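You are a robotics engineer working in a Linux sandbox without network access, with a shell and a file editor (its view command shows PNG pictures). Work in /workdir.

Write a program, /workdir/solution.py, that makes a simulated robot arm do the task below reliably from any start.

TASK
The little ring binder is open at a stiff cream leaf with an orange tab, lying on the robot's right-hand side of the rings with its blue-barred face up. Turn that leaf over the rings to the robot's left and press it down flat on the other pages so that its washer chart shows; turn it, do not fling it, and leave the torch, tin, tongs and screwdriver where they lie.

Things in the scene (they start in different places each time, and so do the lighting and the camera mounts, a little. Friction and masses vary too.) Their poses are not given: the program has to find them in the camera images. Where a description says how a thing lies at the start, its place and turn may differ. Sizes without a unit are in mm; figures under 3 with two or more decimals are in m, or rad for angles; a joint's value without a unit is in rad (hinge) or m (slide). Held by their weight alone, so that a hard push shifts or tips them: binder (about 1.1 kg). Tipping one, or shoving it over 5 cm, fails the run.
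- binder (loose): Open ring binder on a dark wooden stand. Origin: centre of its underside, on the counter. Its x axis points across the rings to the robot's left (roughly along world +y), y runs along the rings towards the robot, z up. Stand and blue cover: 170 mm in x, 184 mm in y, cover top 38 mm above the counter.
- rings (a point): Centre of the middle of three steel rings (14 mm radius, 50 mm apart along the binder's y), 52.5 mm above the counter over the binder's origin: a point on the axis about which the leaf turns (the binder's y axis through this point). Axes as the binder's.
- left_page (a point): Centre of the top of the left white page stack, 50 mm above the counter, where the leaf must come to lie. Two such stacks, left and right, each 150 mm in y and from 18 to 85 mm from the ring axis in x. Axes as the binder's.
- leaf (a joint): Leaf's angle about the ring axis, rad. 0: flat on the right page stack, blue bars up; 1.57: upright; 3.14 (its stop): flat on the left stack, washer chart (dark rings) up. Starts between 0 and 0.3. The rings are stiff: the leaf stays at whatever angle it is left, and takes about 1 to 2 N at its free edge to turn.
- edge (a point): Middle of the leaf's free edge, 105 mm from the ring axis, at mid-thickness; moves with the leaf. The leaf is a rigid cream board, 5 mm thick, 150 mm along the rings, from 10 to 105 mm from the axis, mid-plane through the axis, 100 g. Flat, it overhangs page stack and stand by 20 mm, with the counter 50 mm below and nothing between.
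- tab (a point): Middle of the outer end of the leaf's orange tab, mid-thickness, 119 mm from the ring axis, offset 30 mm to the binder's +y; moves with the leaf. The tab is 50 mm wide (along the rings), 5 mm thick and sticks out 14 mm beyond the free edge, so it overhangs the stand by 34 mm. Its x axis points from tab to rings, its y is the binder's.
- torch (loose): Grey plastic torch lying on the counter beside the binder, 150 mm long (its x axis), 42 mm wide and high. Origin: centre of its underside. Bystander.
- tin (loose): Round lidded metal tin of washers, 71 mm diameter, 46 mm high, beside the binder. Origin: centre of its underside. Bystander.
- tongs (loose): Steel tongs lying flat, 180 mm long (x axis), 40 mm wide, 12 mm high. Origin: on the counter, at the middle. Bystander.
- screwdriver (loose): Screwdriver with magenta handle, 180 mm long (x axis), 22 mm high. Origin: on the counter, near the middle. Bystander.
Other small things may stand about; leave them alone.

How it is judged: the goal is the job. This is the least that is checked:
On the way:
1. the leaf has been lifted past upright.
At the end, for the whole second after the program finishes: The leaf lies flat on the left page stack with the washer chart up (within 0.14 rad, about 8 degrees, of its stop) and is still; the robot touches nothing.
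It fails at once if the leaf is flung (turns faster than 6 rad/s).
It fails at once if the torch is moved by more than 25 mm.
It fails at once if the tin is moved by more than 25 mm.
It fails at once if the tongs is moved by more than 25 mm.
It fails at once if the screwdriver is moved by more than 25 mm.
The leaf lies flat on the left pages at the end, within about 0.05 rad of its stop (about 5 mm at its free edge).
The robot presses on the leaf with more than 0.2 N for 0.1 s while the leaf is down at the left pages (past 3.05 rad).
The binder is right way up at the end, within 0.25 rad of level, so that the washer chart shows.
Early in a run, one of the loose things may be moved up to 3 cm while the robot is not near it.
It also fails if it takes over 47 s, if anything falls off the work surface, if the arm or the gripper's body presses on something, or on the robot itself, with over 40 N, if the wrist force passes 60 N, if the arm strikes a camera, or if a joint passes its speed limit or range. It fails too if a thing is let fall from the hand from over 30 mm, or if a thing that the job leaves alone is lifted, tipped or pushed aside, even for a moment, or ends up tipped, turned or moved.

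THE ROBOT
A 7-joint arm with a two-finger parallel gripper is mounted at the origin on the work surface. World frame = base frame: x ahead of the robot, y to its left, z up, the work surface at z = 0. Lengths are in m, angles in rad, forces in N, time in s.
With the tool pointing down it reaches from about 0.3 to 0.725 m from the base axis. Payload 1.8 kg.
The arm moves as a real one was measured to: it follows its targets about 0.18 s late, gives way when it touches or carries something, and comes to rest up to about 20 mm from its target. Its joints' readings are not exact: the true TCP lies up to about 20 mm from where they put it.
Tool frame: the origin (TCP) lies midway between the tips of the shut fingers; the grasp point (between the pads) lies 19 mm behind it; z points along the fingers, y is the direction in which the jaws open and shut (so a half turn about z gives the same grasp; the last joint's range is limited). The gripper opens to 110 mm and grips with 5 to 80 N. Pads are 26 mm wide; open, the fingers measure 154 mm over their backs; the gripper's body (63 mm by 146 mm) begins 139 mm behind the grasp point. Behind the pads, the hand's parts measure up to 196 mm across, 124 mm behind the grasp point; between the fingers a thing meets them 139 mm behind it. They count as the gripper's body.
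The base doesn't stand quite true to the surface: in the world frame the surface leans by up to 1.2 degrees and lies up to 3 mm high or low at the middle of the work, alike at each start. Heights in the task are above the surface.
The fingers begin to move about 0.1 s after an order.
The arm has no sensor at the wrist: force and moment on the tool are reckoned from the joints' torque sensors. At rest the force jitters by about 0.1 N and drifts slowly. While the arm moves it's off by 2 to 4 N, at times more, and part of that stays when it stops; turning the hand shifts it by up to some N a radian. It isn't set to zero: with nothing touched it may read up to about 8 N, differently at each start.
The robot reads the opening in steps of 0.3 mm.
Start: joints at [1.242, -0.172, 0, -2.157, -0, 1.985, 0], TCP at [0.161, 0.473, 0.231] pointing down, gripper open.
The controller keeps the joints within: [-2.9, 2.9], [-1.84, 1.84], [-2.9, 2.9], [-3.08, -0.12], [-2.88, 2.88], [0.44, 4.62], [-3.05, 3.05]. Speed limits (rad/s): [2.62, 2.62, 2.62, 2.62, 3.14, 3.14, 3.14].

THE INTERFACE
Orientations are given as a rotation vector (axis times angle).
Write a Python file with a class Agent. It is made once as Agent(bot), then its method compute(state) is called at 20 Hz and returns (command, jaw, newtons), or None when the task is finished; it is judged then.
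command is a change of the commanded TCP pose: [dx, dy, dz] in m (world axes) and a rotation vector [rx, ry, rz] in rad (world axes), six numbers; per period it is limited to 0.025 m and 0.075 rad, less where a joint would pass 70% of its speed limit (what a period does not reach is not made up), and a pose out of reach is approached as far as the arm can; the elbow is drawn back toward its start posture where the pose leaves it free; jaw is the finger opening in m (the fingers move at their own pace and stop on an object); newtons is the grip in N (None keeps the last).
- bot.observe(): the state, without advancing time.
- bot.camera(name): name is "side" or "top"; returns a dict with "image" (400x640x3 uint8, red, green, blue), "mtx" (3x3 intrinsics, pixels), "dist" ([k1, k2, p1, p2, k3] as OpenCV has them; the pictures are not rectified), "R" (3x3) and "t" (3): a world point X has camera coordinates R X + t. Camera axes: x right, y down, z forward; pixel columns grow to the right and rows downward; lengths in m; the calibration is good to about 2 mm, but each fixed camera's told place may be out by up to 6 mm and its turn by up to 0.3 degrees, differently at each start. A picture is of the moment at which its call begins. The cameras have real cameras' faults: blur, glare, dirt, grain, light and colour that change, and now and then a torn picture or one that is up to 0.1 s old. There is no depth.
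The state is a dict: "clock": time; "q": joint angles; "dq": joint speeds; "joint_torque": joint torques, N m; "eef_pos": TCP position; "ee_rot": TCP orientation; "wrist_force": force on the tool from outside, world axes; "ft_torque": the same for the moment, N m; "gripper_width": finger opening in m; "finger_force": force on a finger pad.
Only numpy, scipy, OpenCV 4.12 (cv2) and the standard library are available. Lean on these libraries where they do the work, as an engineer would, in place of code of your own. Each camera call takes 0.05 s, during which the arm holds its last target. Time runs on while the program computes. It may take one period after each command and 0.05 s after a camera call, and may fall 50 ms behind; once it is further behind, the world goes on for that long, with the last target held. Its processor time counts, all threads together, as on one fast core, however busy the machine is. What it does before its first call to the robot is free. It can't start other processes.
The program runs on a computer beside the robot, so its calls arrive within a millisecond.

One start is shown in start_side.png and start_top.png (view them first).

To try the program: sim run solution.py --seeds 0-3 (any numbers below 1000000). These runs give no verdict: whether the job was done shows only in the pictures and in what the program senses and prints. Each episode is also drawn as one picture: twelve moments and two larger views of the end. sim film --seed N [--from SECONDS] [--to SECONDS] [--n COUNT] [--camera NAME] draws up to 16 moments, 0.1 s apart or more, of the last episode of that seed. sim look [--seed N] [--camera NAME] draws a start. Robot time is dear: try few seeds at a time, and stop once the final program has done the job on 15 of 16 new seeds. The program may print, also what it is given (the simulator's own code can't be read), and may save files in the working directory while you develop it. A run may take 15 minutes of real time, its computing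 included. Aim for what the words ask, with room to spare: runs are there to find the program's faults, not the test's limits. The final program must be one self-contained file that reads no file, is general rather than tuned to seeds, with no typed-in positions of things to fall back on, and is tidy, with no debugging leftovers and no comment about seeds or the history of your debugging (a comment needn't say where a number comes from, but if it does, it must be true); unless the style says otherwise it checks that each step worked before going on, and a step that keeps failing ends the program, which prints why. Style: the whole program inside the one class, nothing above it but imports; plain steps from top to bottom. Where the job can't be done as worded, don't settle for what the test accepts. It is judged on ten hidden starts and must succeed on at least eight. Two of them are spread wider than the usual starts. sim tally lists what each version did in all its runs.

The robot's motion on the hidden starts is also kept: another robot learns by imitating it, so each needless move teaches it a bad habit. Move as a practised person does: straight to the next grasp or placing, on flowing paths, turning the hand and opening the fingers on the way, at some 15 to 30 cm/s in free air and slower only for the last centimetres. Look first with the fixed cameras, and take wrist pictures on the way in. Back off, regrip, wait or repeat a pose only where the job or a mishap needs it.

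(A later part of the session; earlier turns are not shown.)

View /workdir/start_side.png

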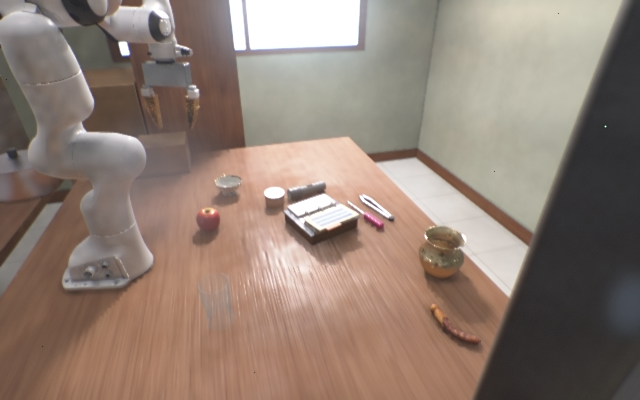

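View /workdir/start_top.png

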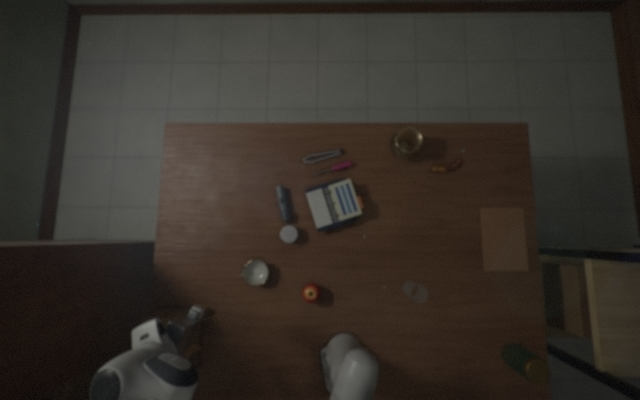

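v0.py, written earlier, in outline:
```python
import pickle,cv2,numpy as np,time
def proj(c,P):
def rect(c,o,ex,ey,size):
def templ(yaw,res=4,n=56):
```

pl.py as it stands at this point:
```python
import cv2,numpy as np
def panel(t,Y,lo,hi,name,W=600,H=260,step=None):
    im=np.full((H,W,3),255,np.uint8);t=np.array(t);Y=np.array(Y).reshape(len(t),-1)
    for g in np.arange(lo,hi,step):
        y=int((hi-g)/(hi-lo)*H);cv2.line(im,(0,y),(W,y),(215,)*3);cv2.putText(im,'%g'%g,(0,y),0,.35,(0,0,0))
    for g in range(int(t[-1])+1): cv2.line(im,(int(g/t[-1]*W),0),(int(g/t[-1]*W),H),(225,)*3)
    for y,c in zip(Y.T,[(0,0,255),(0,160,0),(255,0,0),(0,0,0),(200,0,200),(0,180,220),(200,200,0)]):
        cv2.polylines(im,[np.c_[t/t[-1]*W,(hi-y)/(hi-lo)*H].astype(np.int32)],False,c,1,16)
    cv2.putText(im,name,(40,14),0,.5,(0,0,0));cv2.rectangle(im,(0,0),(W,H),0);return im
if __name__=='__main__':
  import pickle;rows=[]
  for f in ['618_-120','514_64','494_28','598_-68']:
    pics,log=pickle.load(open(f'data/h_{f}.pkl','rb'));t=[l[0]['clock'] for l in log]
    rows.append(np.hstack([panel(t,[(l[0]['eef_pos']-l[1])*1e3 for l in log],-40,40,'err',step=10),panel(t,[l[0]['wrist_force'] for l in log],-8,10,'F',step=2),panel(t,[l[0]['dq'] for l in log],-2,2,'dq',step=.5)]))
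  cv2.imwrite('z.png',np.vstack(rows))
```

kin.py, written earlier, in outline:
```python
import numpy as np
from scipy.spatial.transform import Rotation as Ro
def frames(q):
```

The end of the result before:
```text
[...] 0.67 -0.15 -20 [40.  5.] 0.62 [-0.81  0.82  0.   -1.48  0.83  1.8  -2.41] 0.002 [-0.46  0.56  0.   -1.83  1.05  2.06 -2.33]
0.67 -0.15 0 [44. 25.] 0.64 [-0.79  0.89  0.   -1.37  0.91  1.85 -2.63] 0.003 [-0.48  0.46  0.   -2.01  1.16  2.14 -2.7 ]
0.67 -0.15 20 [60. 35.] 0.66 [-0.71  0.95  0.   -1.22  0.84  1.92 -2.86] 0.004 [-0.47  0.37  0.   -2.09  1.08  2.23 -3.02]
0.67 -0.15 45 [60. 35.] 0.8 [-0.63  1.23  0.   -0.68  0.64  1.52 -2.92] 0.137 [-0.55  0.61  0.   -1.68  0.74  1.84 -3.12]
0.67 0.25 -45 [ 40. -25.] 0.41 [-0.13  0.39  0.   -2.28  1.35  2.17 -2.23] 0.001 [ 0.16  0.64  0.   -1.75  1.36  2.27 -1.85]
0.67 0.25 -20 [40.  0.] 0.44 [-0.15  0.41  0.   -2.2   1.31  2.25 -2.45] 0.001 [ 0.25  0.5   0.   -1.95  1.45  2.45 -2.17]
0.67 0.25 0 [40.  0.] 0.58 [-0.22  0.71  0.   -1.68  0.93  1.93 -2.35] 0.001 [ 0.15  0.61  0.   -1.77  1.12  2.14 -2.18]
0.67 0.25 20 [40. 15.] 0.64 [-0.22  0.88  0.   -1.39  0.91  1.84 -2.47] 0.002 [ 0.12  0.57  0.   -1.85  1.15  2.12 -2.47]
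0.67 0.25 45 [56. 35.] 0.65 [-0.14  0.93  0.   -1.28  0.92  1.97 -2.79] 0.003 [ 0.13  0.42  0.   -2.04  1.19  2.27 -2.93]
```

```bash
cd /workdir; cat > solution.py <<'E'
import cv2
import numpy as np
from scipy.interpolate import CubicSpline, interp1d
from scipy.spatial.transform import Rotation, Slerp


class Agent:
    """Turns the binder's leaf in one stroke of the shut, leaning fingers.

    The fingertips hook under the tab, carry the leaf round the rings and press it down.
    Binder coordinates: x across the rings to the robot's left, y along them towards the
    robot, z up from the counter. A binder pose is (world x, world y, heading of its x axis).
    """

    PERIOD = 0.05       # s between commands
    LAG = 0.23          # s from giving a target to the arm passing it
    ACCEL = 0.6         # m/s^2 along a path
    AXIS_Z = 0.0525     # height of the ring axis
    TAB_Y = 0.030       # the stroke runs through the middle of the tab
    TOUCH = 0.1         # N on a pad that counts as contact
    PRESS = 3.0         # N on a pad for pressing, well above what turns the leaf
    PIXEL = 0.004       # m per pixel of a plan view
    PATCH = 56          # pixels across a binder template
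    MATCH = 0.7         # least correlation that counts as seeing the binder
    TRIES = 3

    # The binder from above, as rectangles (x from, x to, half length in y) in mm and brightness.
    UNTURNED = [(-85, 85, 92, 0.2), (-10, 18, 70, 0.4), (18, 85, 75, 0.95), (-105, -10, 75, 1.0),
                (-46, -34, 60, 0.4), (-69, -57, 60, 0.6), (-92, -80, 60, 0.4)]

    def __init__(self, bot):
        cv2.setNumThreads(1)
        self.bot = bot
        self.steps = self.job()

    def compute(self, state):
        self.state = state
        return next(self.steps, None)

    # ------------------------------------------------------------------ the job

    def job(self):
        self.target = np.array(self.state["eef_pos"])
        self.facing = Rotation.from_rotvec(self.state["ee_rot"])
        self.velocity = np.zeros(3)
        self.history = [(self.state["clock"] - age, self.target) for age in (1.0, self.PERIOD)]
        self.last_touch = -np.inf

        # 1. Find the binder and choose how the hand will lean.
        for _ in range(self.TRIES):
            camera = self.bot.camera("top")
            self.binder = self.find_binder(camera, (0.55, 0.0, np.pi / 2), 0.36, 1.4)
            if self.binder is not None:
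                break
        else:
            print("Stopped: the binder is not to be seen.")
            return
        lean = self.choose_lean(camera)

        for attempt in range(self.TRIES):
            # 2. Cross to beyond the tab, shutting the fingers and leaning on the way.
            yield from self.cross_to_tab(lean)

            # 3. Look again in passing, as the binder may have been moved.
            if not self.confirm_binder() and attempt == 0:
                print("Stopped: lost sight of the binder.")
                return

            # 4. Hook under the tab and lift it, deeper after a miss.
            yield from self.hook_and_lift(0.007 * attempt)
            if self.state["clock"] - self.last_touch > 0.5 and attempt == 0:
                print("The fingers missed the tab.")
                continue

            # 5. Carry the leaf over the rings and press it down.
            yield from self.carry_over()
            pressed = yield from self.press()

            # 6. Lift off and see that the leaf lies on the left.
            yield from self.follow([self.target + [0, 0, 0.08]], [0.2])
            if pressed and self.leaf_is_turned():
                print("The leaf is turned and pressed flat.")
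                return
            print("The leaf is not flat on the left pages.")
        print("Stopped: the leaf could not be turned.")

    def cross_to_tab(self, lean):
        end = self.on_binder(-0.150, 0.135)
        middle = (self.target + end) / 2
        middle[:2] *= max(1.0, 0.40 / np.linalg.norm(middle[:2]))   # keep away from the base
        middle[2] = 0.205                                           # clears an upright leaf
        yield from self.follow([middle, end], [0.29, 0.29], end_speed=0.12, facing=lean)

    def hook_and_lift(self, deeper):
        hook = [(-0.166, 0.085), (-0.154, 0.038), (-0.130, 0.020), (-0.110, 0.024), (-0.101, 0.046)]
        points = [self.on_binder(x + deeper, z - deeper / 2) for x, z in hook]
        points += [self.on_arc(0.30, 0.094 - deeper), self.on_arc(0.68, 0.088 - deeper)]
        yield from self.follow(points, [0.18, 0.15, 0.08, 0.06, 0.06, 0.09, 0.11], end_speed=0.11)

    def carry_over(self):
        angles, radii = np.linspace(1.0, 2.85, 6), np.linspace(0.085, 0.076, 6)
        points = [self.on_arc(angle, radius) for angle, radius in zip(angles, radii)]
        yield from self.follow(points, [0.12, 0.12, 0.12, 0.12, 0.11, 0.07], end_speed=0.04)

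    def press(self):
        """Push down until the pads feel the pages; True if they do so at the pages' height."""
        while self.state["finger_force"] < self.PRESS and self.target[2] > self.AXIS_Z - 0.035:
            yield self.step(self.target - [0, 0, 0.035 * self.PERIOD])
        for _ in range(5):
            yield self.step(self.target)
        low = self.state["eef_pos"][2] < self.AXIS_Z + 0.035
        return low and self.state["finger_force"] > 0.7 * self.PRESS

    # ------------------------------------------------------------------ geometry

    def on_binder(self, x, z):
        """World position of a point in the plane of the stroke."""
        turn = Rotation.from_euler("z", self.binder[2])
        return turn.apply([x, self.TAB_Y, z]) + [*self.binder[:2], 0]

    def on_arc(self, angle, radius):
        """The same, by angle and distance about the ring axis; angles as the leaf's."""
        return self.on_binder(-radius * np.cos(angle), self.AXIS_Z + radius * np.sin(angle))

    def choose_lean(self, camera):
        """Hand orientation: low and square to the tab as far as reach and clutter allow."""
        slope, swing = np.radians(np.mgrid[40:61:2, -36:37:3].reshape(2, -1))
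        roll = np.maximum(swing, 0) / 2     # keeps the last joint off its limit
        leans = (Rotation.from_euler("z", self.binder[2])
                 * Rotation.from_euler("YXZ", np.c_[np.pi / 2 + slope, swing, np.pi + roll]))
        tip = self.on_binder(-0.150, 0.025)

        # The elbow is comfortable while the wrist is 0.34 to 0.65 m from the shoulder.
        shoulder = leans.inv().apply([0, 0, 0.333] - tip)
        reach = np.hypot(shoulder[:, 2] + 0.348, np.linalg.norm(shoulder[:, :2], axis=1) - 0.088)
        strain = np.abs(reach - np.clip(reach, 0.34, 0.65))

        # The low corners of the hand keep their distance from whatever stands about.
        room = self.room_around(camera, tip)
        crowding = np.zeros(len(leans))
        for corner in [(-0.03, y, -z) for y in (-0.073, 0, 0.073) for z in (0.14, 0.19)]:
            column, row = (leans.apply(corner)[:, :2] / self.PIXEL + len(room) / 2).astype(int).T
            crowding = np.maximum(crowding, 0.035 - room[row, column])

        cost = 4 * (slope - slope.min()) ** 2 + swing ** 2 + (strain / 0.03) ** 2 + (crowding / 0.03) ** 2
        return leans[int(np.argmin(cost))]

    # ------------------------------------------------------------------ seeing

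    def plan_view(self, camera, pose, size):
        """The picture resampled on the plane of the pages, centred on and turned with a pose."""
        axes = Rotation.from_euler("z", pose[2]).as_matrix()[:, :2] * self.PIXEL
        corner = np.array([pose[0], pose[1], self.AXIS_Z]) - axes.sum(axis=1) * (size - 1) / 2
        to_image = camera["mtx"] @ np.c_[camera["R"] @ axes, camera["R"] @ corner + camera["t"]]
        image = cv2.undistort(camera["image"], camera["mtx"], camera["dist"])
        view = cv2.warpPerspective(image, to_image, (size, size), borderMode=cv2.BORDER_REPLICATE,
                                   flags=cv2.INTER_LINEAR | cv2.WARP_INVERSE_MAP)
        return view.astype(np.float32)

    def template(self, rectangles, heading):
        """Plan view of a set of rectangles lying on the counter."""
        fine = 4
        image = np.full((self.PATCH * fine,) * 2, 0.4, np.float32)
        turn = Rotation.from_euler("z", heading).as_matrix()[:2, :2]
        for x0, x1, y, brightness in rectangles:
            corners = np.array([[x0, -y], [x1, -y], [x1, y], [x0, y]]) @ turn.T / 1000
            corners = corners / self.PIXEL * fine + (len(image) - 1) / 2
            cv2.fillConvexPoly(image, corners.round().astype(np.int32), brightness)
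        image = cv2.resize(image, (self.PATCH,) * 2, interpolation=cv2.INTER_AREA)
        return cv2.GaussianBlur(image, (0, 0), 1.0)

    def best_match(self, camera, rectangles, guess, distance, angle):
        """Score and pose of the best template match within a distance and angle of a guess."""
        margin = round(distance / self.PIXEL)
        view = self.plan_view(camera, (*guess[:2], 0), self.PATCH + 2 * margin).mean(axis=2)

        def match(heading):
            return cv2.matchTemplate(view, self.template(rectangles, heading), cv2.TM_CCOEFF_NORMED)

        heading = guess[2]
        for span, spacing in ((angle, 0.1), (0.06, 0.02)):
            headings = heading + np.arange(-span, span + spacing / 2, spacing)
            heading = max(headings, key=lambda h: match(h).max())
        scores = match(heading)
        _, score, _, peak = cv2.minMaxLoc(scores)
        near = cv2.getRectSubPix(scores, (3, 3), peak)
        before, after = near[[1, 0], [0, 1]], near[[1, 2], [2, 1]]
        peak = peak + (after - before) / (2 * (2 * score - before - after) + 1e-6)
        return score, np.r_[guess[:2] + (peak - margin) * self.PIXEL, heading]

    def find_binder(self, camera, guess, distance, angle):
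        score, pose = self.best_match(camera, self.UNTURNED, guess, distance, angle)
        return pose if score > self.MATCH else None

    def confirm_binder(self):
        """Update the binder's pose; True once two sightings in a row agree."""
        previous = self.binder
        for _ in range(8):
            pose = self.find_binder(self.bot.camera("top"), self.binder, 0.06, 0.3)
            if pose is None:
                continue
            if np.linalg.norm(pose[:2] - previous[:2]) < 0.003:
                self.binder = pose
                return True
            previous = pose
        return False

    def leaf_is_turned(self):
        self.bot.camera("top")
        return True

    def room_around(self, camera, point):
        """Plan of the distance (m) to the nearest thing coloured unlike the counter."""
        view = cv2.GaussianBlur(self.plan_view(camera, (*point[:2], 0), 140), (0, 0), 1.2) + 5
        warmth = np.clip(100 + 100 * np.log(view[..., 0] / view[..., 2]), 0, 255).astype(np.uint8)
        things = (cv2.absdiff(warmth, cv2.medianBlur(warmth, 51)) > 13).astype(np.uint8)
        things = cv2.morphologyEx(things, cv2.MORPH_OPEN, np.ones((7, 7), np.uint8))
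        outside, inside = (cv2.distanceTransform(m, cv2.DIST_L2, 5) for m in (1 - things, things))
        return (outside - inside) * self.PIXEL

    # ------------------------------------------------------------------ moving

    def follow(self, points, speeds, end_speed=0.0, facing=None):
        """Flow on through the points, each reached at up to its speed, turning to facing."""
        points = np.vstack([self.target, points])
        knots = np.r_[0, np.cumsum(np.linalg.norm(np.diff(points, axis=0), axis=1))]
        speed = np.linalg.norm(self.velocity)
        start = (1, self.velocity / speed) if speed > 0.05 else "natural"
        path = CubicSpline(knots, points, bc_type=(start, "natural"))
        turn = Slerp([0, 1], Rotation.concatenate([self.facing, self.facing if facing is None else facing]))
        next_speeds = np.r_[speeds[1:], end_speed]
        done = 0.0
        while knots[-1] - done > max(end_speed * self.PERIOD / 2, 0.001):
            leg = np.searchsorted(knots, done, side="right") - 1
            braking = np.sqrt(next_speeds[leg:] ** 2 + 2 * self.ACCEL * (knots[leg + 1:] - done))
            speed = min(speed + self.ACCEL * self.PERIOD, speeds[leg], braking.min())
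            done += speed * self.PERIOD
            yield self.step(path(done), turn(np.sin(np.pi / 2 * done / knots[-1]) ** 2))

    def step(self, target, facing=None):
        """One period's command; in free air it also works off the arm's tracking error."""
        now = self.state["clock"]
        move = target - self.target
        self.velocity = move / self.PERIOD
        if self.state["finger_force"] > self.TOUCH:
            self.last_touch = now
        if now - self.last_touch > self.LAG:
            times, targets = zip(*self.history[-12:])
            error = interp1d(times, targets, axis=0)(now - self.LAG) - self.state["eef_pos"]
            move = move + np.clip(0.1 * error, -0.002, 0.002)
        facing = self.facing if facing is None else facing
        turn = (facing * self.facing.inv()).as_rotvec()
        self.target, self.facing = target, facing
        self.history.append((now, target))
        return np.r_[move, turn], 0.0, 20.0
E
cat > wrap.txt <<'E'

import pickle
Base=Agent
class Rec:
    def __init__(s,b): s.b=b;s.pics=[]
    def camera(s,n):
        st=s.b.observe();c=s.b.camera(n);s.pics.append((n,st,c));return c
class Agent(Base):
    def __init__(s,bot):
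        super().__init__(Rec(bot));s.log=[]
    def best_match(s,*a):
        r=super().best_match(*a);print('match t=%.2f'%s.state['clock'],round(r[0],2),r[1].round(4));return r
    def choose_lean(s,c):
        r=super().choose_lean(c);b=-Rotation.from_euler('z',-s.binder[2]).apply(r.apply([0,0,1]))
        print('slope,swing',np.degrees([np.arctan2(b[2],-b[0]),np.arcsin(b[1])]).round());return r
    def compute(s,st):
        r=super().compute(st);s.log.append((st,s.target,s.binder))
        if r is None:
            s.bot.camera('side');s.bot.camera('top')
            n='data/r_%06d.pkl'%(int(abs(s.bot.pics[0][2]['t'][0])*1e9)%1000000)
            pickle.dump((s.bot.pics,s.log),open(n,'wb'));print(n)
        return r
E
cat > go.sh <<'E'
cat solution.py wrap.txt $2 > dev.py; sim run dev.py --seeds $1 | grep -v -e drawn -e printed: | sed 's/peaks.*limit)://' | tee last.txt; python3 an.py
E
cat > an.py <<'E'
import re
from v0 import *
from pl import panel
from scipy.spatial.transform import Rotation as Ro
rows=[];ends=[]
for sd,f in re.findall(r'seed (\d+):(?:(?!seed \d).)*?(data/r_\d+.pkl)',open('last.txt').read(),re.S):
    pics,log=pickle.load(open(f,'rb'));b=log[-1][2];R=Ro.from_euler('z',-b[2]);o=np.r_[b[:2],0]
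    t=np.array([l[0]['clock'] for l in log]);P=R.apply([l[0]['eef_pos']-o for l in log])*1e3;C=R.apply([l[1]-o for l in log])*1e3
    ff=np.array([l[0]['finger_force'] for l in log]);F=R.apply([l[0]['wrist_force'] for l in log]);Q=np.array([l[0]['q'] for l in log])
    im=np.full((300,480,3),255,np.uint8);px=lambda x,z:(int(290+x*1.5),int(290-z*1.5))
    cv2.rectangle(im,px(-85,0),px(85,50),(0,0,0));cv2.rectangle(im,px(-119,50),px(119,55),(0,140,255));cv2.circle(im,px(0,52.5),178,(200,200,200))
    for p,c,g in zip(P,C,ff): cv2.circle(im,px(c[0],c[2]),1,(200,150,150),-1);cv2.circle(im,px(p[0],p[2]),2,(0,0,255) if g>.1 else (0,150,0),-1)
    k=np.argmax(ff>.1);j=np.argmax(ff*(P[:,0]>30))
    print(sd,'first',P[k].round(),'lowz',P[:,2].min().round(),'hookF',ff[P[:,0]<-40].max().round(1),'midF',ff[abs(P[:,0])<50].max().round(1),'press',P[j].round(),ff[j].round(1),'q4',Q[:,3].min().round(2),Q[:,3].max().round(2),'q7',Q[:,6].min().round(2),'dt',np.diff(t)[0].round(2),np.diff(t)[1:].max().round(2))
    cr=[]
    for n,st,c in (pics[1],pics[-1],pics[-2]):
        m=proj(c,o+[0,-.03,.05])[0];cr.append(cv2.resize(cv2.getRectSubPix(c['image'],(100,100),tuple(m))[...,::-1],(300,300),interpolation=cv2.INTER_CUBIC))
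    cv2.putText(cr[1],sd,(5,20),0,.7,(0,255,0));ends.append(np.hstack(cr[1:]))
    rows.append(np.hstack([im,panel(t,np.c_[F-F[max(k-3,0)],ff*2],-6,12,sd,480,300,2)]+cr))
cv2.imwrite('z.png',np.vstack(rows[:6]))
while len(ends)%3: ends.append(ends[0]*0)
cv2.imwrite('e.png',np.vstack([np.hstack(ends[i:i+3]) for i in range(0,len(ends),3)]))
E
bash go.sh 0-3
```

View /workdir/z.png

```text
seed 0: ran (10.65 s)
   {'wrist_N': 9.22, 'joint_speed': 0.54}
    match t=0.00 0.96 [ 0.6192 -0.1188  1.4708]
    slope,swing [42.  6.]
    match t=3.25 0.96 [ 0.6197 -0.1184  1.4508]
    The leaf is turned and pressed flat.
    data/r_988388.pkl
seed 1: ran (10.25 s)
   {'wrist_N': 7.53, 'joint_speed': 0.68}
    match t=0.00 0.94 [0.5155 0.0632 2.3108]
    slope,swing [46. 21.]
    match t=2.75 0.95 [0.5156 0.0637 2.2908]
    The leaf is turned and pressed flat.
    data/r_749162.pkl
seed 2: ran (9.8 s)
   {'wrist_N': 10.0, 'joint_speed': 0.41}
    match t=0.00 0.96 [0.4935 0.0296 1.3308]
    slope,swing [40. -3.]
    match t=2.60 0.96 [0.4933 0.0298 1.3308]
    The leaf is turned and pressed flat.
    data/r_928724.pkl
seed 3: ran (10.65 s)
   {'wrist_N': 9.47, 'joint_speed': 0.54}
    match t=0.00 0.95 [ 0.5981 -0.0681  1.6708]
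    slope,swing [40. 12.]
    match t=3.15 0.95 [ 0.598  -0.0681  1.6708]
    The leaf is turned and pressed flat.
    data/r_380041.pkl
4 run
0 first [-111.   25.   22.] lowz 18.0 hookF 1.3 midF 0.7 press [72. 31. 59.] 4.3 q4 -2.72 -1.29 q7 -1.9 dt 0.1 0.1
1 first [-121.   26.   20.] lowz 18.0 hookF 1.4 midF 0.7 press [76. 30. 55.] 3.6 q4 -2.61 -1.28 q7 -2.11 dt 0.1 0.1
2 first [-102.   27.   30.] lowz 19.0 hookF 1.0 midF 0.7 press [70. 31. 57.] 4.7 q4 -2.8 -2.16 q7 -1.94 dt 0.1 0.1
3 first [-100.   29.   50.] lowz 17.0 hookF 0.8 midF 0.7 press [75. 33. 58.] 4.5 q4 -2.73 -1.28 q7 -1.94 dt 0.1 0.1
```

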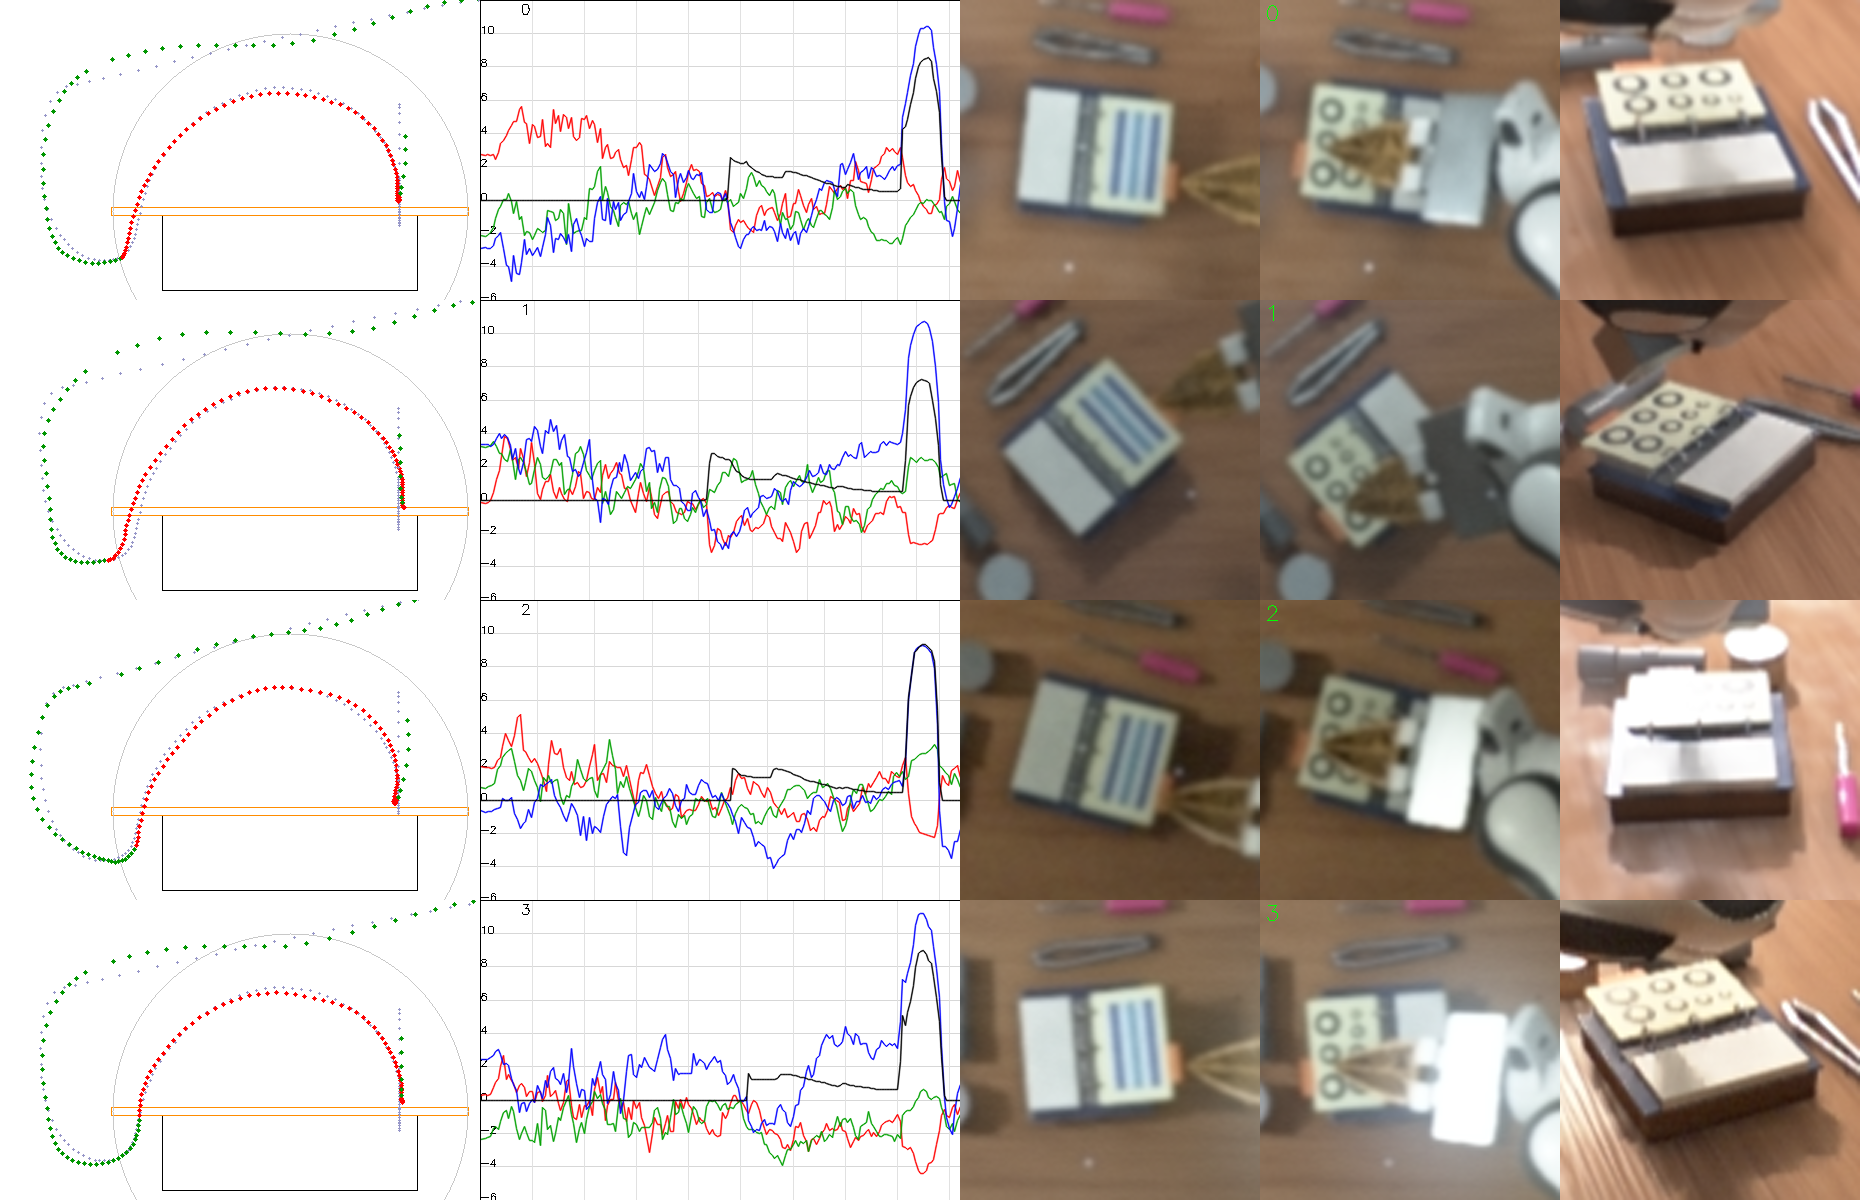

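```bash
cd /workdir; python3 -c "
from v0 import *
for n in ('988388','928724'):
  p,l=pickle.load(open(f'data/r_{n}.pkl','rb'))
  for s in l[::12]: print(round(s[0]['clock'],2),s[0]['q'].round(2),s[0]['eef_pos'].round(3))
"; ls -t pics | head -5; cp pics/$(ls -t pics | grep _0.png | head -1) f.png
```

View /workdir/f.png

```text
0.0 [ 1.24 -0.16 -0.   -2.16  0.    1.99  0.  ] [0.161 0.473 0.228]
0.65 [ 1.2  -0.23 -0.06 -2.23 -0.01  1.99 -0.07] [0.193 0.432 0.222]
1.25 [ 1.   -0.61 -0.27 -2.57 -0.1   2.07 -0.43] [0.291 0.269 0.223]
1.85 [ 0.74 -0.8  -0.65 -2.72 -0.14  2.2  -0.99] [0.37  0.122 0.205]
2.45 [ 0.86 -0.7  -1.25 -2.48  0.02  2.2  -1.63] [ 0.452 -0.017  0.186]
3.05 [ 1.4  -0.79 -1.89 -1.86  0.    1.93 -1.86] [ 0.532 -0.182  0.162]
3.7 [ 1.67 -1.16 -2.04 -1.3  -0.2   1.69 -1.88] [ 0.577 -0.277  0.1  ]
4.3 [ 1.68 -1.31 -2.04 -1.32 -0.3   1.76 -1.9 ] [ 0.575 -0.262  0.023]
4.9 [ 1.63 -1.31 -1.99 -1.46 -0.34  1.85 -1.87] [ 0.581 -0.225  0.024]
5.5 [ 1.58 -1.26 -1.92 -1.53 -0.34  1.86 -1.81] [ 0.584 -0.214  0.065]
6.1 [ 1.55 -1.2  -1.84 -1.64 -0.32  1.88 -1.72] [ 0.588 -0.175  0.114]
6.7 [ 1.54 -1.15 -1.8  -1.81 -0.29  2.01 -1.64] [ 0.597 -0.105  0.13 ]
7.3 [ 1.57 -1.14 -1.84 -1.93 -0.29  2.16 -1.63] [ 0.599 -0.051  0.096]
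7.9 [ 1.6  -1.14 -1.9  -1.95 -0.29  2.22 -1.63] [ 0.597 -0.043  0.066]
8.5 [ 1.61 -1.14 -1.92 -1.95 -0.27  2.23 -1.65] [ 0.597 -0.043  0.059]
9.1 [ 1.6  -1.12 -1.88 -1.95 -0.23  2.23 -1.65] [ 0.606 -0.039  0.084]
0.0 [ 1.24 -0.16 -0.   -2.16 -0.    1.99  0.  ] [0.161 0.473 0.228]
0.65 [ 1.2  -0.22 -0.06 -2.23 -0.    2.   -0.08] [0.199 0.435 0.221]
1.25 [ 0.98 -0.63 -0.33 -2.62 -0.06  2.18 -0.52] [0.308 0.276 0.218]
1.85 [ 0.74 -0.87 -0.85 -2.8  -0.07  2.28 -1.19] [0.364 0.125 0.187]
2.45 [ 0.87 -0.85 -1.47 -2.5  -0.02  2.13 -1.75] [ 0.409 -0.026  0.156]
3.1 [ 1.14 -0.84 -1.84 -2.21 -0.05  2.01 -1.92] [ 0.423 -0.128  0.095]
3.7 [ 1.27 -0.93 -1.99 -2.24 -0.11  2.16 -1.94] [ 0.433 -0.098  0.025]
4.3 [ 1.3  -0.94 -1.98 -2.29 -0.11  2.22 -1.94] [ 0.44  -0.066  0.024]
4.9 [ 1.23 -0.9  -1.85 -2.33 -0.06  2.21 -1.9 ] [ 0.452 -0.055  0.069]
5.5 [ 1.18 -0.82 -1.69 -2.38  0.04  2.21 -1.84] [ 0.46  -0.012  0.12 ]
6.1 [ 1.24 -0.77 -1.62 -2.46  0.14  2.33 -1.81] [0.472 0.056 0.132]
6.7 [ 1.43 -0.76 -1.72 -2.5   0.19  2.49 -1.81] [0.482 0.103 0.093]
7.3 [ 1.52 -0.76 -1.82 -2.5   0.2   2.54 -1.84] [0.48  0.105 0.063]
7.9 [ 1.53 -0.77 -1.83 -2.5   0.21  2.55 -1.85] [0.48  0.105 0.058]
film_24_3.png
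film_24_2.png
film_24_1.png
film_24_0.png
film_20_3.png
```

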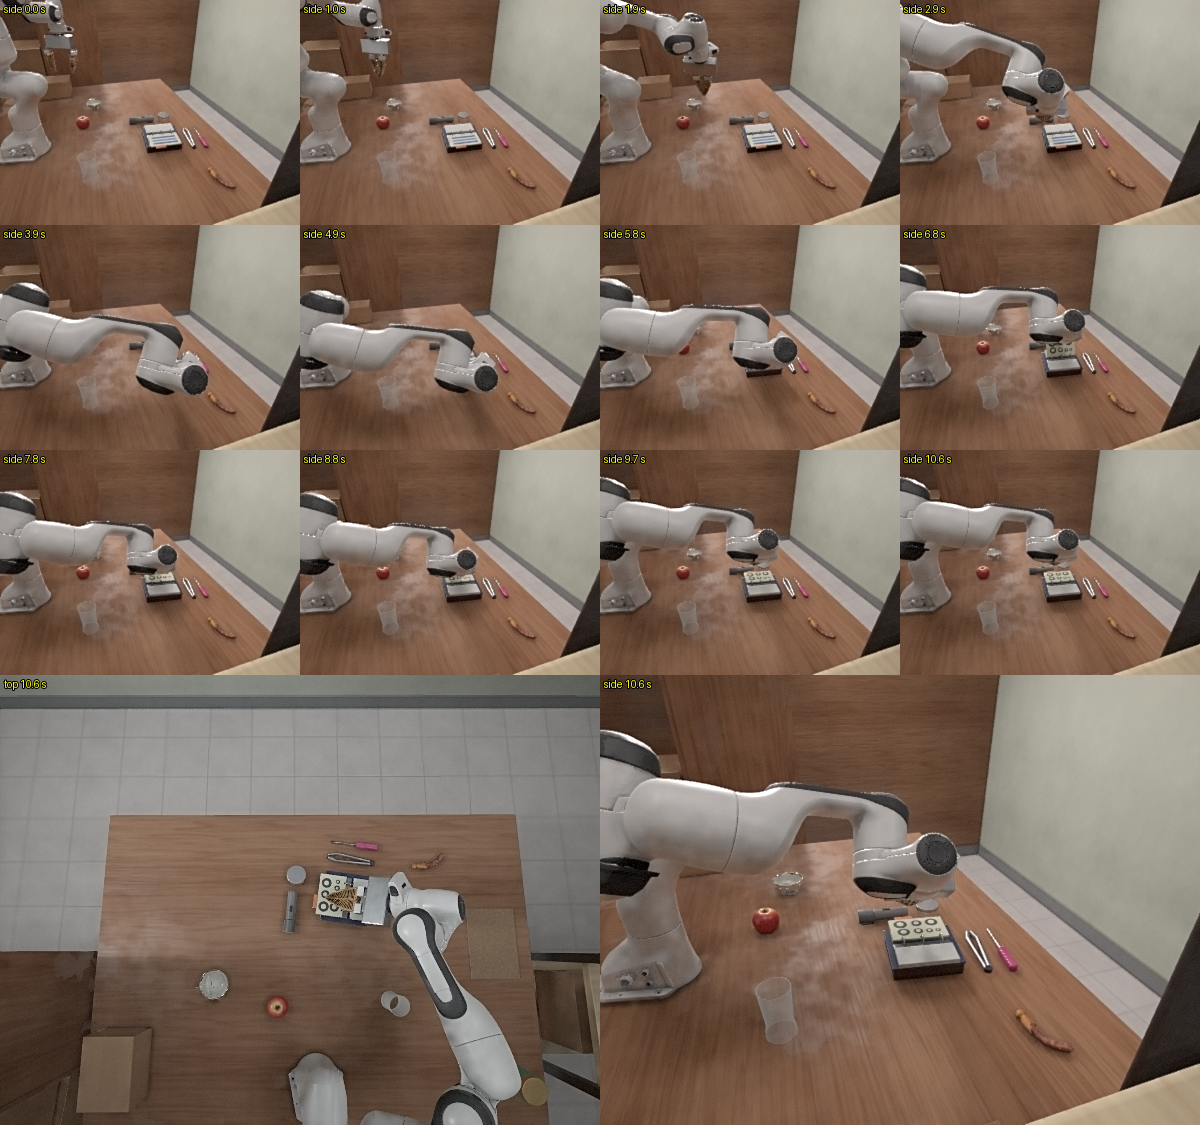

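```bash
cd /workdir; cat > g.py <<'E'
from v0 import *
A=[]
for n in ('988388','749162','928724','380041'):
    p,l=pickle.load(open(f'data/r_{n}.pkl','rb'));x,y,yaw=l[-1][2]
    ex=np.array([np.cos(yaw),np.sin(yaw),0])*.0005;ey=np.array([-np.sin(yaw),np.cos(yaw),0])*.0005
    r=[]
    for c in (p[-1][2],p[-2][2]):
        im=rect(c,np.array([x,y,.055])-200*ey,ex,ey,(300,400))[...,::-1].clip(0,255).astype(np.uint8).copy()
        im[::40,::4]=(0,0,255);im[::4,::40]=(0,0,255);r.append(im)
    A.append(np.vstack(r))
cv2.imwrite('z.png',np.hstack(A))
E
python3 g.py
cat > ks.py <<'E'
from kin import *
import pickle,solution
def stepq(q,p,R,g):
    for it in range(3):
        F=frames(q);T=F[-1]@TOOL
        J=np.array([np.r_[np.cross(f[:3,2],T[:3,3]-f[:3,3]),f[:3,2]] for f in F]).T
        e=np.r_[p-T[:3,3],Ro.from_matrix(R@T[:3,:3].T).as_rotvec()]
        q=q+J.T@np.linalg.solve(J@J.T+1e-4*np.eye(6),e)+(g*(np.eye(7)-np.linalg.pinv(J)@J)@(q0-q) if it==0 else 0)
    return q
def run(b,g):
    a=solution.Agent(None);a.binder=np.array(b);a.target=E[:3,3].copy();a.facing=Ro.from_matrix(E[:3,:3]);a.velocity=np.zeros(3);a.state={'finger_force':0}
    a.room_around=lambda *k:np.ones((140,140));Q=[q0]
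    def step(t,f):
        a.velocity=(t-a.target)/.05;a.target,a.facing=t,f;Q.append(stepq(Q[-1],t,f.as_matrix(),g))
    a.step=step
    list(a.cross_to_tab(a.choose_lean(None)));list(a.hook_and_lift(*[0]*(a.hook_and_lift.__code__.co_argcount-1)));list(a.carry_over());return np.array(Q)
for g in (.01,.02,.04,.08): print(g,run((.6192,-.1188,1.46),g)[-1])
for x,y in [(.42,-.17),(.42,.05),(.42,.27),(.56,0.05),(.56,-.17),(.56,.27),(.68,-.15),(.68,.05),(.68,.27)]:
    for yaw in (-45,-20,0,20,45):
        Q=run((x,y,np.radians(90+yaw)),.04);s=(abs(np.diff(Q,axis=0))/.05/[2.62,2.62,2.62,2.62,3.14,3.14,3.14]).max(0)
        print(x,y,yaw,Q.min(0).round(1),Q.max(0).round(1),s.argmax()+1,s.max().round(2))
E
python3 ks.py
```

View /workdir/z.png

```text
0.01 [ 1.514 -1.41  -1.764 -1.944 -0.593  2.133 -1.442]
0.02 [ 1.506 -1.454 -1.743 -1.939 -0.643  2.11  -1.412]
0.04 [ 1.508 -1.446 -1.747 -1.94  -0.634  2.114 -1.418]
0.08 [ 1.512 -1.421 -1.759 -1.943 -0.606  2.127 -1.435]
0.42 -0.17 -45 [ 0.2 -1.2 -1.9 -3.  -0.5  2.  -1.7] [ 1.2 -0.2  0.  -2.2  0.   2.7  0. ] 3 0.35
0.42 -0.17 -20 [ 0.7 -1.4 -1.8 -2.8 -0.6  1.6 -1.8] [ 1.2 -0.2  0.  -1.9  0.   2.3  0. ] 4 0.36
0.42 -0.17 0 [ 0.9 -1.5 -1.7 -2.7 -0.7  1.3 -2. ] [ 1.4 -0.2  0.  -1.3  0.   2.2  0. ] 4 0.47
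0.42 -0.17 20 [ 0.9 -1.5 -1.7 -2.7 -0.8  1.3 -2.1] [ 1.5 -0.2  0.  -1.2  0.   2.2  0. ] 4 0.51
0.42 -0.17 45 [ 1.  -1.5 -1.7 -2.6 -0.9  1.3 -2.4] [ 1.7 -0.2  0.  -1.1  0.   2.1  0. ] 4 0.52
0.42 0.05 -45 [ 0.5 -1.1 -1.9 -3.  -0.4  1.9 -1.6] [ 1.3 -0.2  0.  -2.2  0.   2.5  0. ] 3 0.48
0.42 0.05 -20 [ 0.5 -1.2 -1.9 -3.  -0.5  2.  -1.7] [ 1.2 -0.2  0.  -2.2  0.   2.8  0. ] 3 0.44
0.42 0.05 0 [ 0.9 -1.3 -1.9 -2.8 -0.6  1.8 -1.8] [ 1.2 -0.2  0.  -2.2  0.   2.4  0. ] 3 0.44
0.42 0.05 20 [ 1.  -1.5 -1.8 -2.7 -0.7  1.5 -1.9] [ 1.6 -0.2  0.  -1.7  0.   2.2  0. ] 3 0.5
0.42 0.05 45 [ 1.1 -1.5 -1.8 -2.6 -0.8  1.2 -2.1] [ 2.  -0.2  0.  -1.2  0.   2.1  0. ] 3 0.62
0.42 0.27 -45 [ 0.9 -0.9 -1.8 -2.9 -0.   2.  -1.3] [ 2.1 -0.2  0.  -2.2  0.2  2.7  0. ] 3 0.55
0.42 0.27 -20 [ 1.  -1.1 -1.9 -2.9 -0.3  2.  -1.6] [ 2.  -0.2  0.  -2.2  0.1  2.7  0. ] 3 0.67
0.42 0.27 0 [ 1.  -1.1 -1.9 -2.9 -0.5  2.  -1.7] [ 1.9 -0.2  0.  -2.2  0.   2.9  0. ] 3 0.63
0.42 0.27 20 [ 1.1 -1.3 -1.9 -2.7 -0.6  2.  -1.9] [ 1.9 -0.2  0.  -2.1  0.1  2.5  0. ] 3 0.67
0.42 0.27 45 [-0.  -0.4 -1.2 -2.5 -0.   1.3 -2.7] [ 1.3  0.8  0.  -1.4  0.8  2.2  0. ] 2 1.26
0.56 0.05 -45 [ 0.6 -1.1 -1.9 -3.  -0.4  2.  -1.5] [ 1.6 -0.2  0.  -2.2  0.   2.9  0. ] 3 0.47
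0.56 0.05 -20 [ 0.8 -1.2 -1.9 -2.9 -0.5  2.  -1.6] [ 1.6 -0.2  0.  -2.2  0.   2.7  0. ] 3 0.45
0.56 0.05 0 [ 0.9 -1.5 -1.8 -2.7 -0.6  1.8 -1.7] [ 1.6 -0.2  0.  -1.7  0.   2.2  0. ] 3 0.47
0.56 0.05 20 [ 1.  -1.6 -1.8 -2.7 -0.7  1.5 -1.9] [ 1.8 -0.2  0.  -1.3  0.   2.2  0. ] 4 0.55
0.56 0.05 45 [ 1.  -1.6 -1.8 -2.6 -0.7  1.6 -2. ] [ 2.  -0.2  0.  -1.2  0.   2.3  0. ] 4 0.55
0.56 -0.17 -45 [ 0.5 -1.2 -1.9 -2.9 -0.5  2.  -1.5] [ 1.3 -0.2  0.  -2.2  0.   2.8  0. ] 3 0.36
0.56 -0.17 -20 [ 0.8 -1.5 -1.8 -2.7 -0.6  1.7 -1.7] [ 1.3 -0.2  0.  -1.6  0.   2.2  0. ] 4 0.44
0.56 -0.17 0 [ 0.8 -1.6 -1.7 -2.7 -0.7  1.5 -1.8] [ 1.5 -0.2  0.  -1.2  0.   2.2  0. ] 4 0.52
0.56 -0.17 20 [ 0.8 -1.6 -1.8 -2.8 -0.7  1.7 -1.9] [ 1.5 -0.2  0.  -1.2  0.   2.3  0. ] 4 0.54
0.56 -0.17 45 [ 0.9 -1.6 -2.3 -2.7 -0.7  1.  -2.5] [ 2.6 -0.2  0.   0.4  0.   2.2  0. ] 4 8.12
0.56 0.27 -45 [ 1.1 -1.2 -1.9 -2.9 -0.3  2.  -1.4] [ 2.2 -0.2  0.  -2.1  0.2  2.8  0. ] 3 0.66
0.56 0.27 -20 [ 1.  -1.1 -2.  -2.9 -0.5  2.  -1.5] [ 2.2 -0.2  0.  -2.2  0.   3.1  0. ] 3 0.62
0.56 0.27 0 [ 1.1 -1.3 -1.9 -2.7 -0.6  2.  -1.7] [ 2.1 -0.2  0.  -2.2  0.1  2.7  0. ] 3 0.62
0.56 0.27 20 [ 1.1 -1.5 -1.9 -2.5 -0.6  1.8 -2. ] [ 2.1 -0.2  0.  -1.5  0.6  2.3  0. ] 3 2.1
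0.56 0.27 45 [-0.1 -0.4 -1.2 -2.5 -0.   1.4 -2.5] [ 1.3  0.9  0.  -1.2  1.1  2.3  0. ] 2 1.05
0.68 -0.15 -45 [ 0.6 -1.3 -1.9 -2.9 -0.6  2.  -1.4] [ 1.6 -0.2  0.  -2.   0.   2.7  0. ] 3 0.38
0.68 -0.15 -20 [ 0.8 -1.6 -1.8 -2.8 -0.7  1.8 -1.6] [ 1.6 -0.2  0.  -1.4  0.   2.3  0. ] 4 0.52
0.68 -0.15 0 [ 0.8 -1.6 -1.8 -2.8 -0.7  1.9 -1.7] [ 1.6 -0.2  0.  -1.3  0.   2.4  0. ] 4 0.54
0.68 -0.15 20 [ 0.8 -1.6 -1.8 -2.7 -0.8  1.9 -1.9] [ 1.8 -0.2  0.  -1.1  0.   2.4  0. ] 4 0.58
0.68 -0.15 45 [  -2.   -53.9  -50.3 -100.6  -18.    -6.8  -42.7] [37.   9.4  0.   2.4 30.9 14.  19.7] 7 230.33
0.68 0.05 -45 [ 0.7 -1.  -2.1 -3.  -0.5  2.  -1.3] [ 2.  -0.2  0.  -2.2  0.   3.2  0. ] 3 0.5
0.68 0.05 -20 [ 0.9 -1.4 -1.9 -2.8 -0.6  2.  -1.5] [ 1.9 -0.2  0.  -1.9  0.   2.5  0. ] 3 0.46
0.68 0.05 0 [ 1.  -1.6 -1.8 -2.6 -0.7  1.7 -1.7] [ 1.9 -0.2  0.  -1.3  0.   2.3  0. ] 4 0.54
0.68 0.05 20 [ 1.  -1.6 -1.8 -2.6 -0.7  1.9 -1.7] [ 1.9 -0.2  0.  -1.3  0.   2.4  0. ] 4 0.53
0.68 0.05 45 [ 1.  -1.7 -1.8 -2.5 -0.8  1.6 -2.1] [ 2.4 -0.2  0.  -0.6  0.1  2.4  0. ] 4 0.76
0.68 0.27 -45 [ 1.  -1.  -2.2 -2.9 -0.3  2.  -1.1] [ 2.5 -0.2  0.  -2.   0.1  3.3  0. ] 3 0.75
0.68 0.27 -20 [ 1.  -1.2 -2.  -2.7 -0.7  2.  -1.4] [ 2.3 -0.2  0.  -2.   0.2  2.9  0. ] 3 0.63
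0.68 0.27 0 [ 1.1 -1.5 -1.9 -2.5 -0.7  2.  -1.8] [ 2.3 -0.2  0.  -1.7  0.6  2.4  0. ] 3 1.15
0.68 0.27 20 [-0.1 -0.4 -1.1 -2.4 -0.   1.6 -2.3] [ 1.3  0.9  0.1 -1.2  1.2  2.4  0. ] 2 0.79
0.68 0.27 45 [-0.1 -0.3 -1.  -2.4 -0.   1.7 -2.6] [ 1.2  0.9  0.1 -1.2  1.2  2.5  0. ] 7 0.74
```

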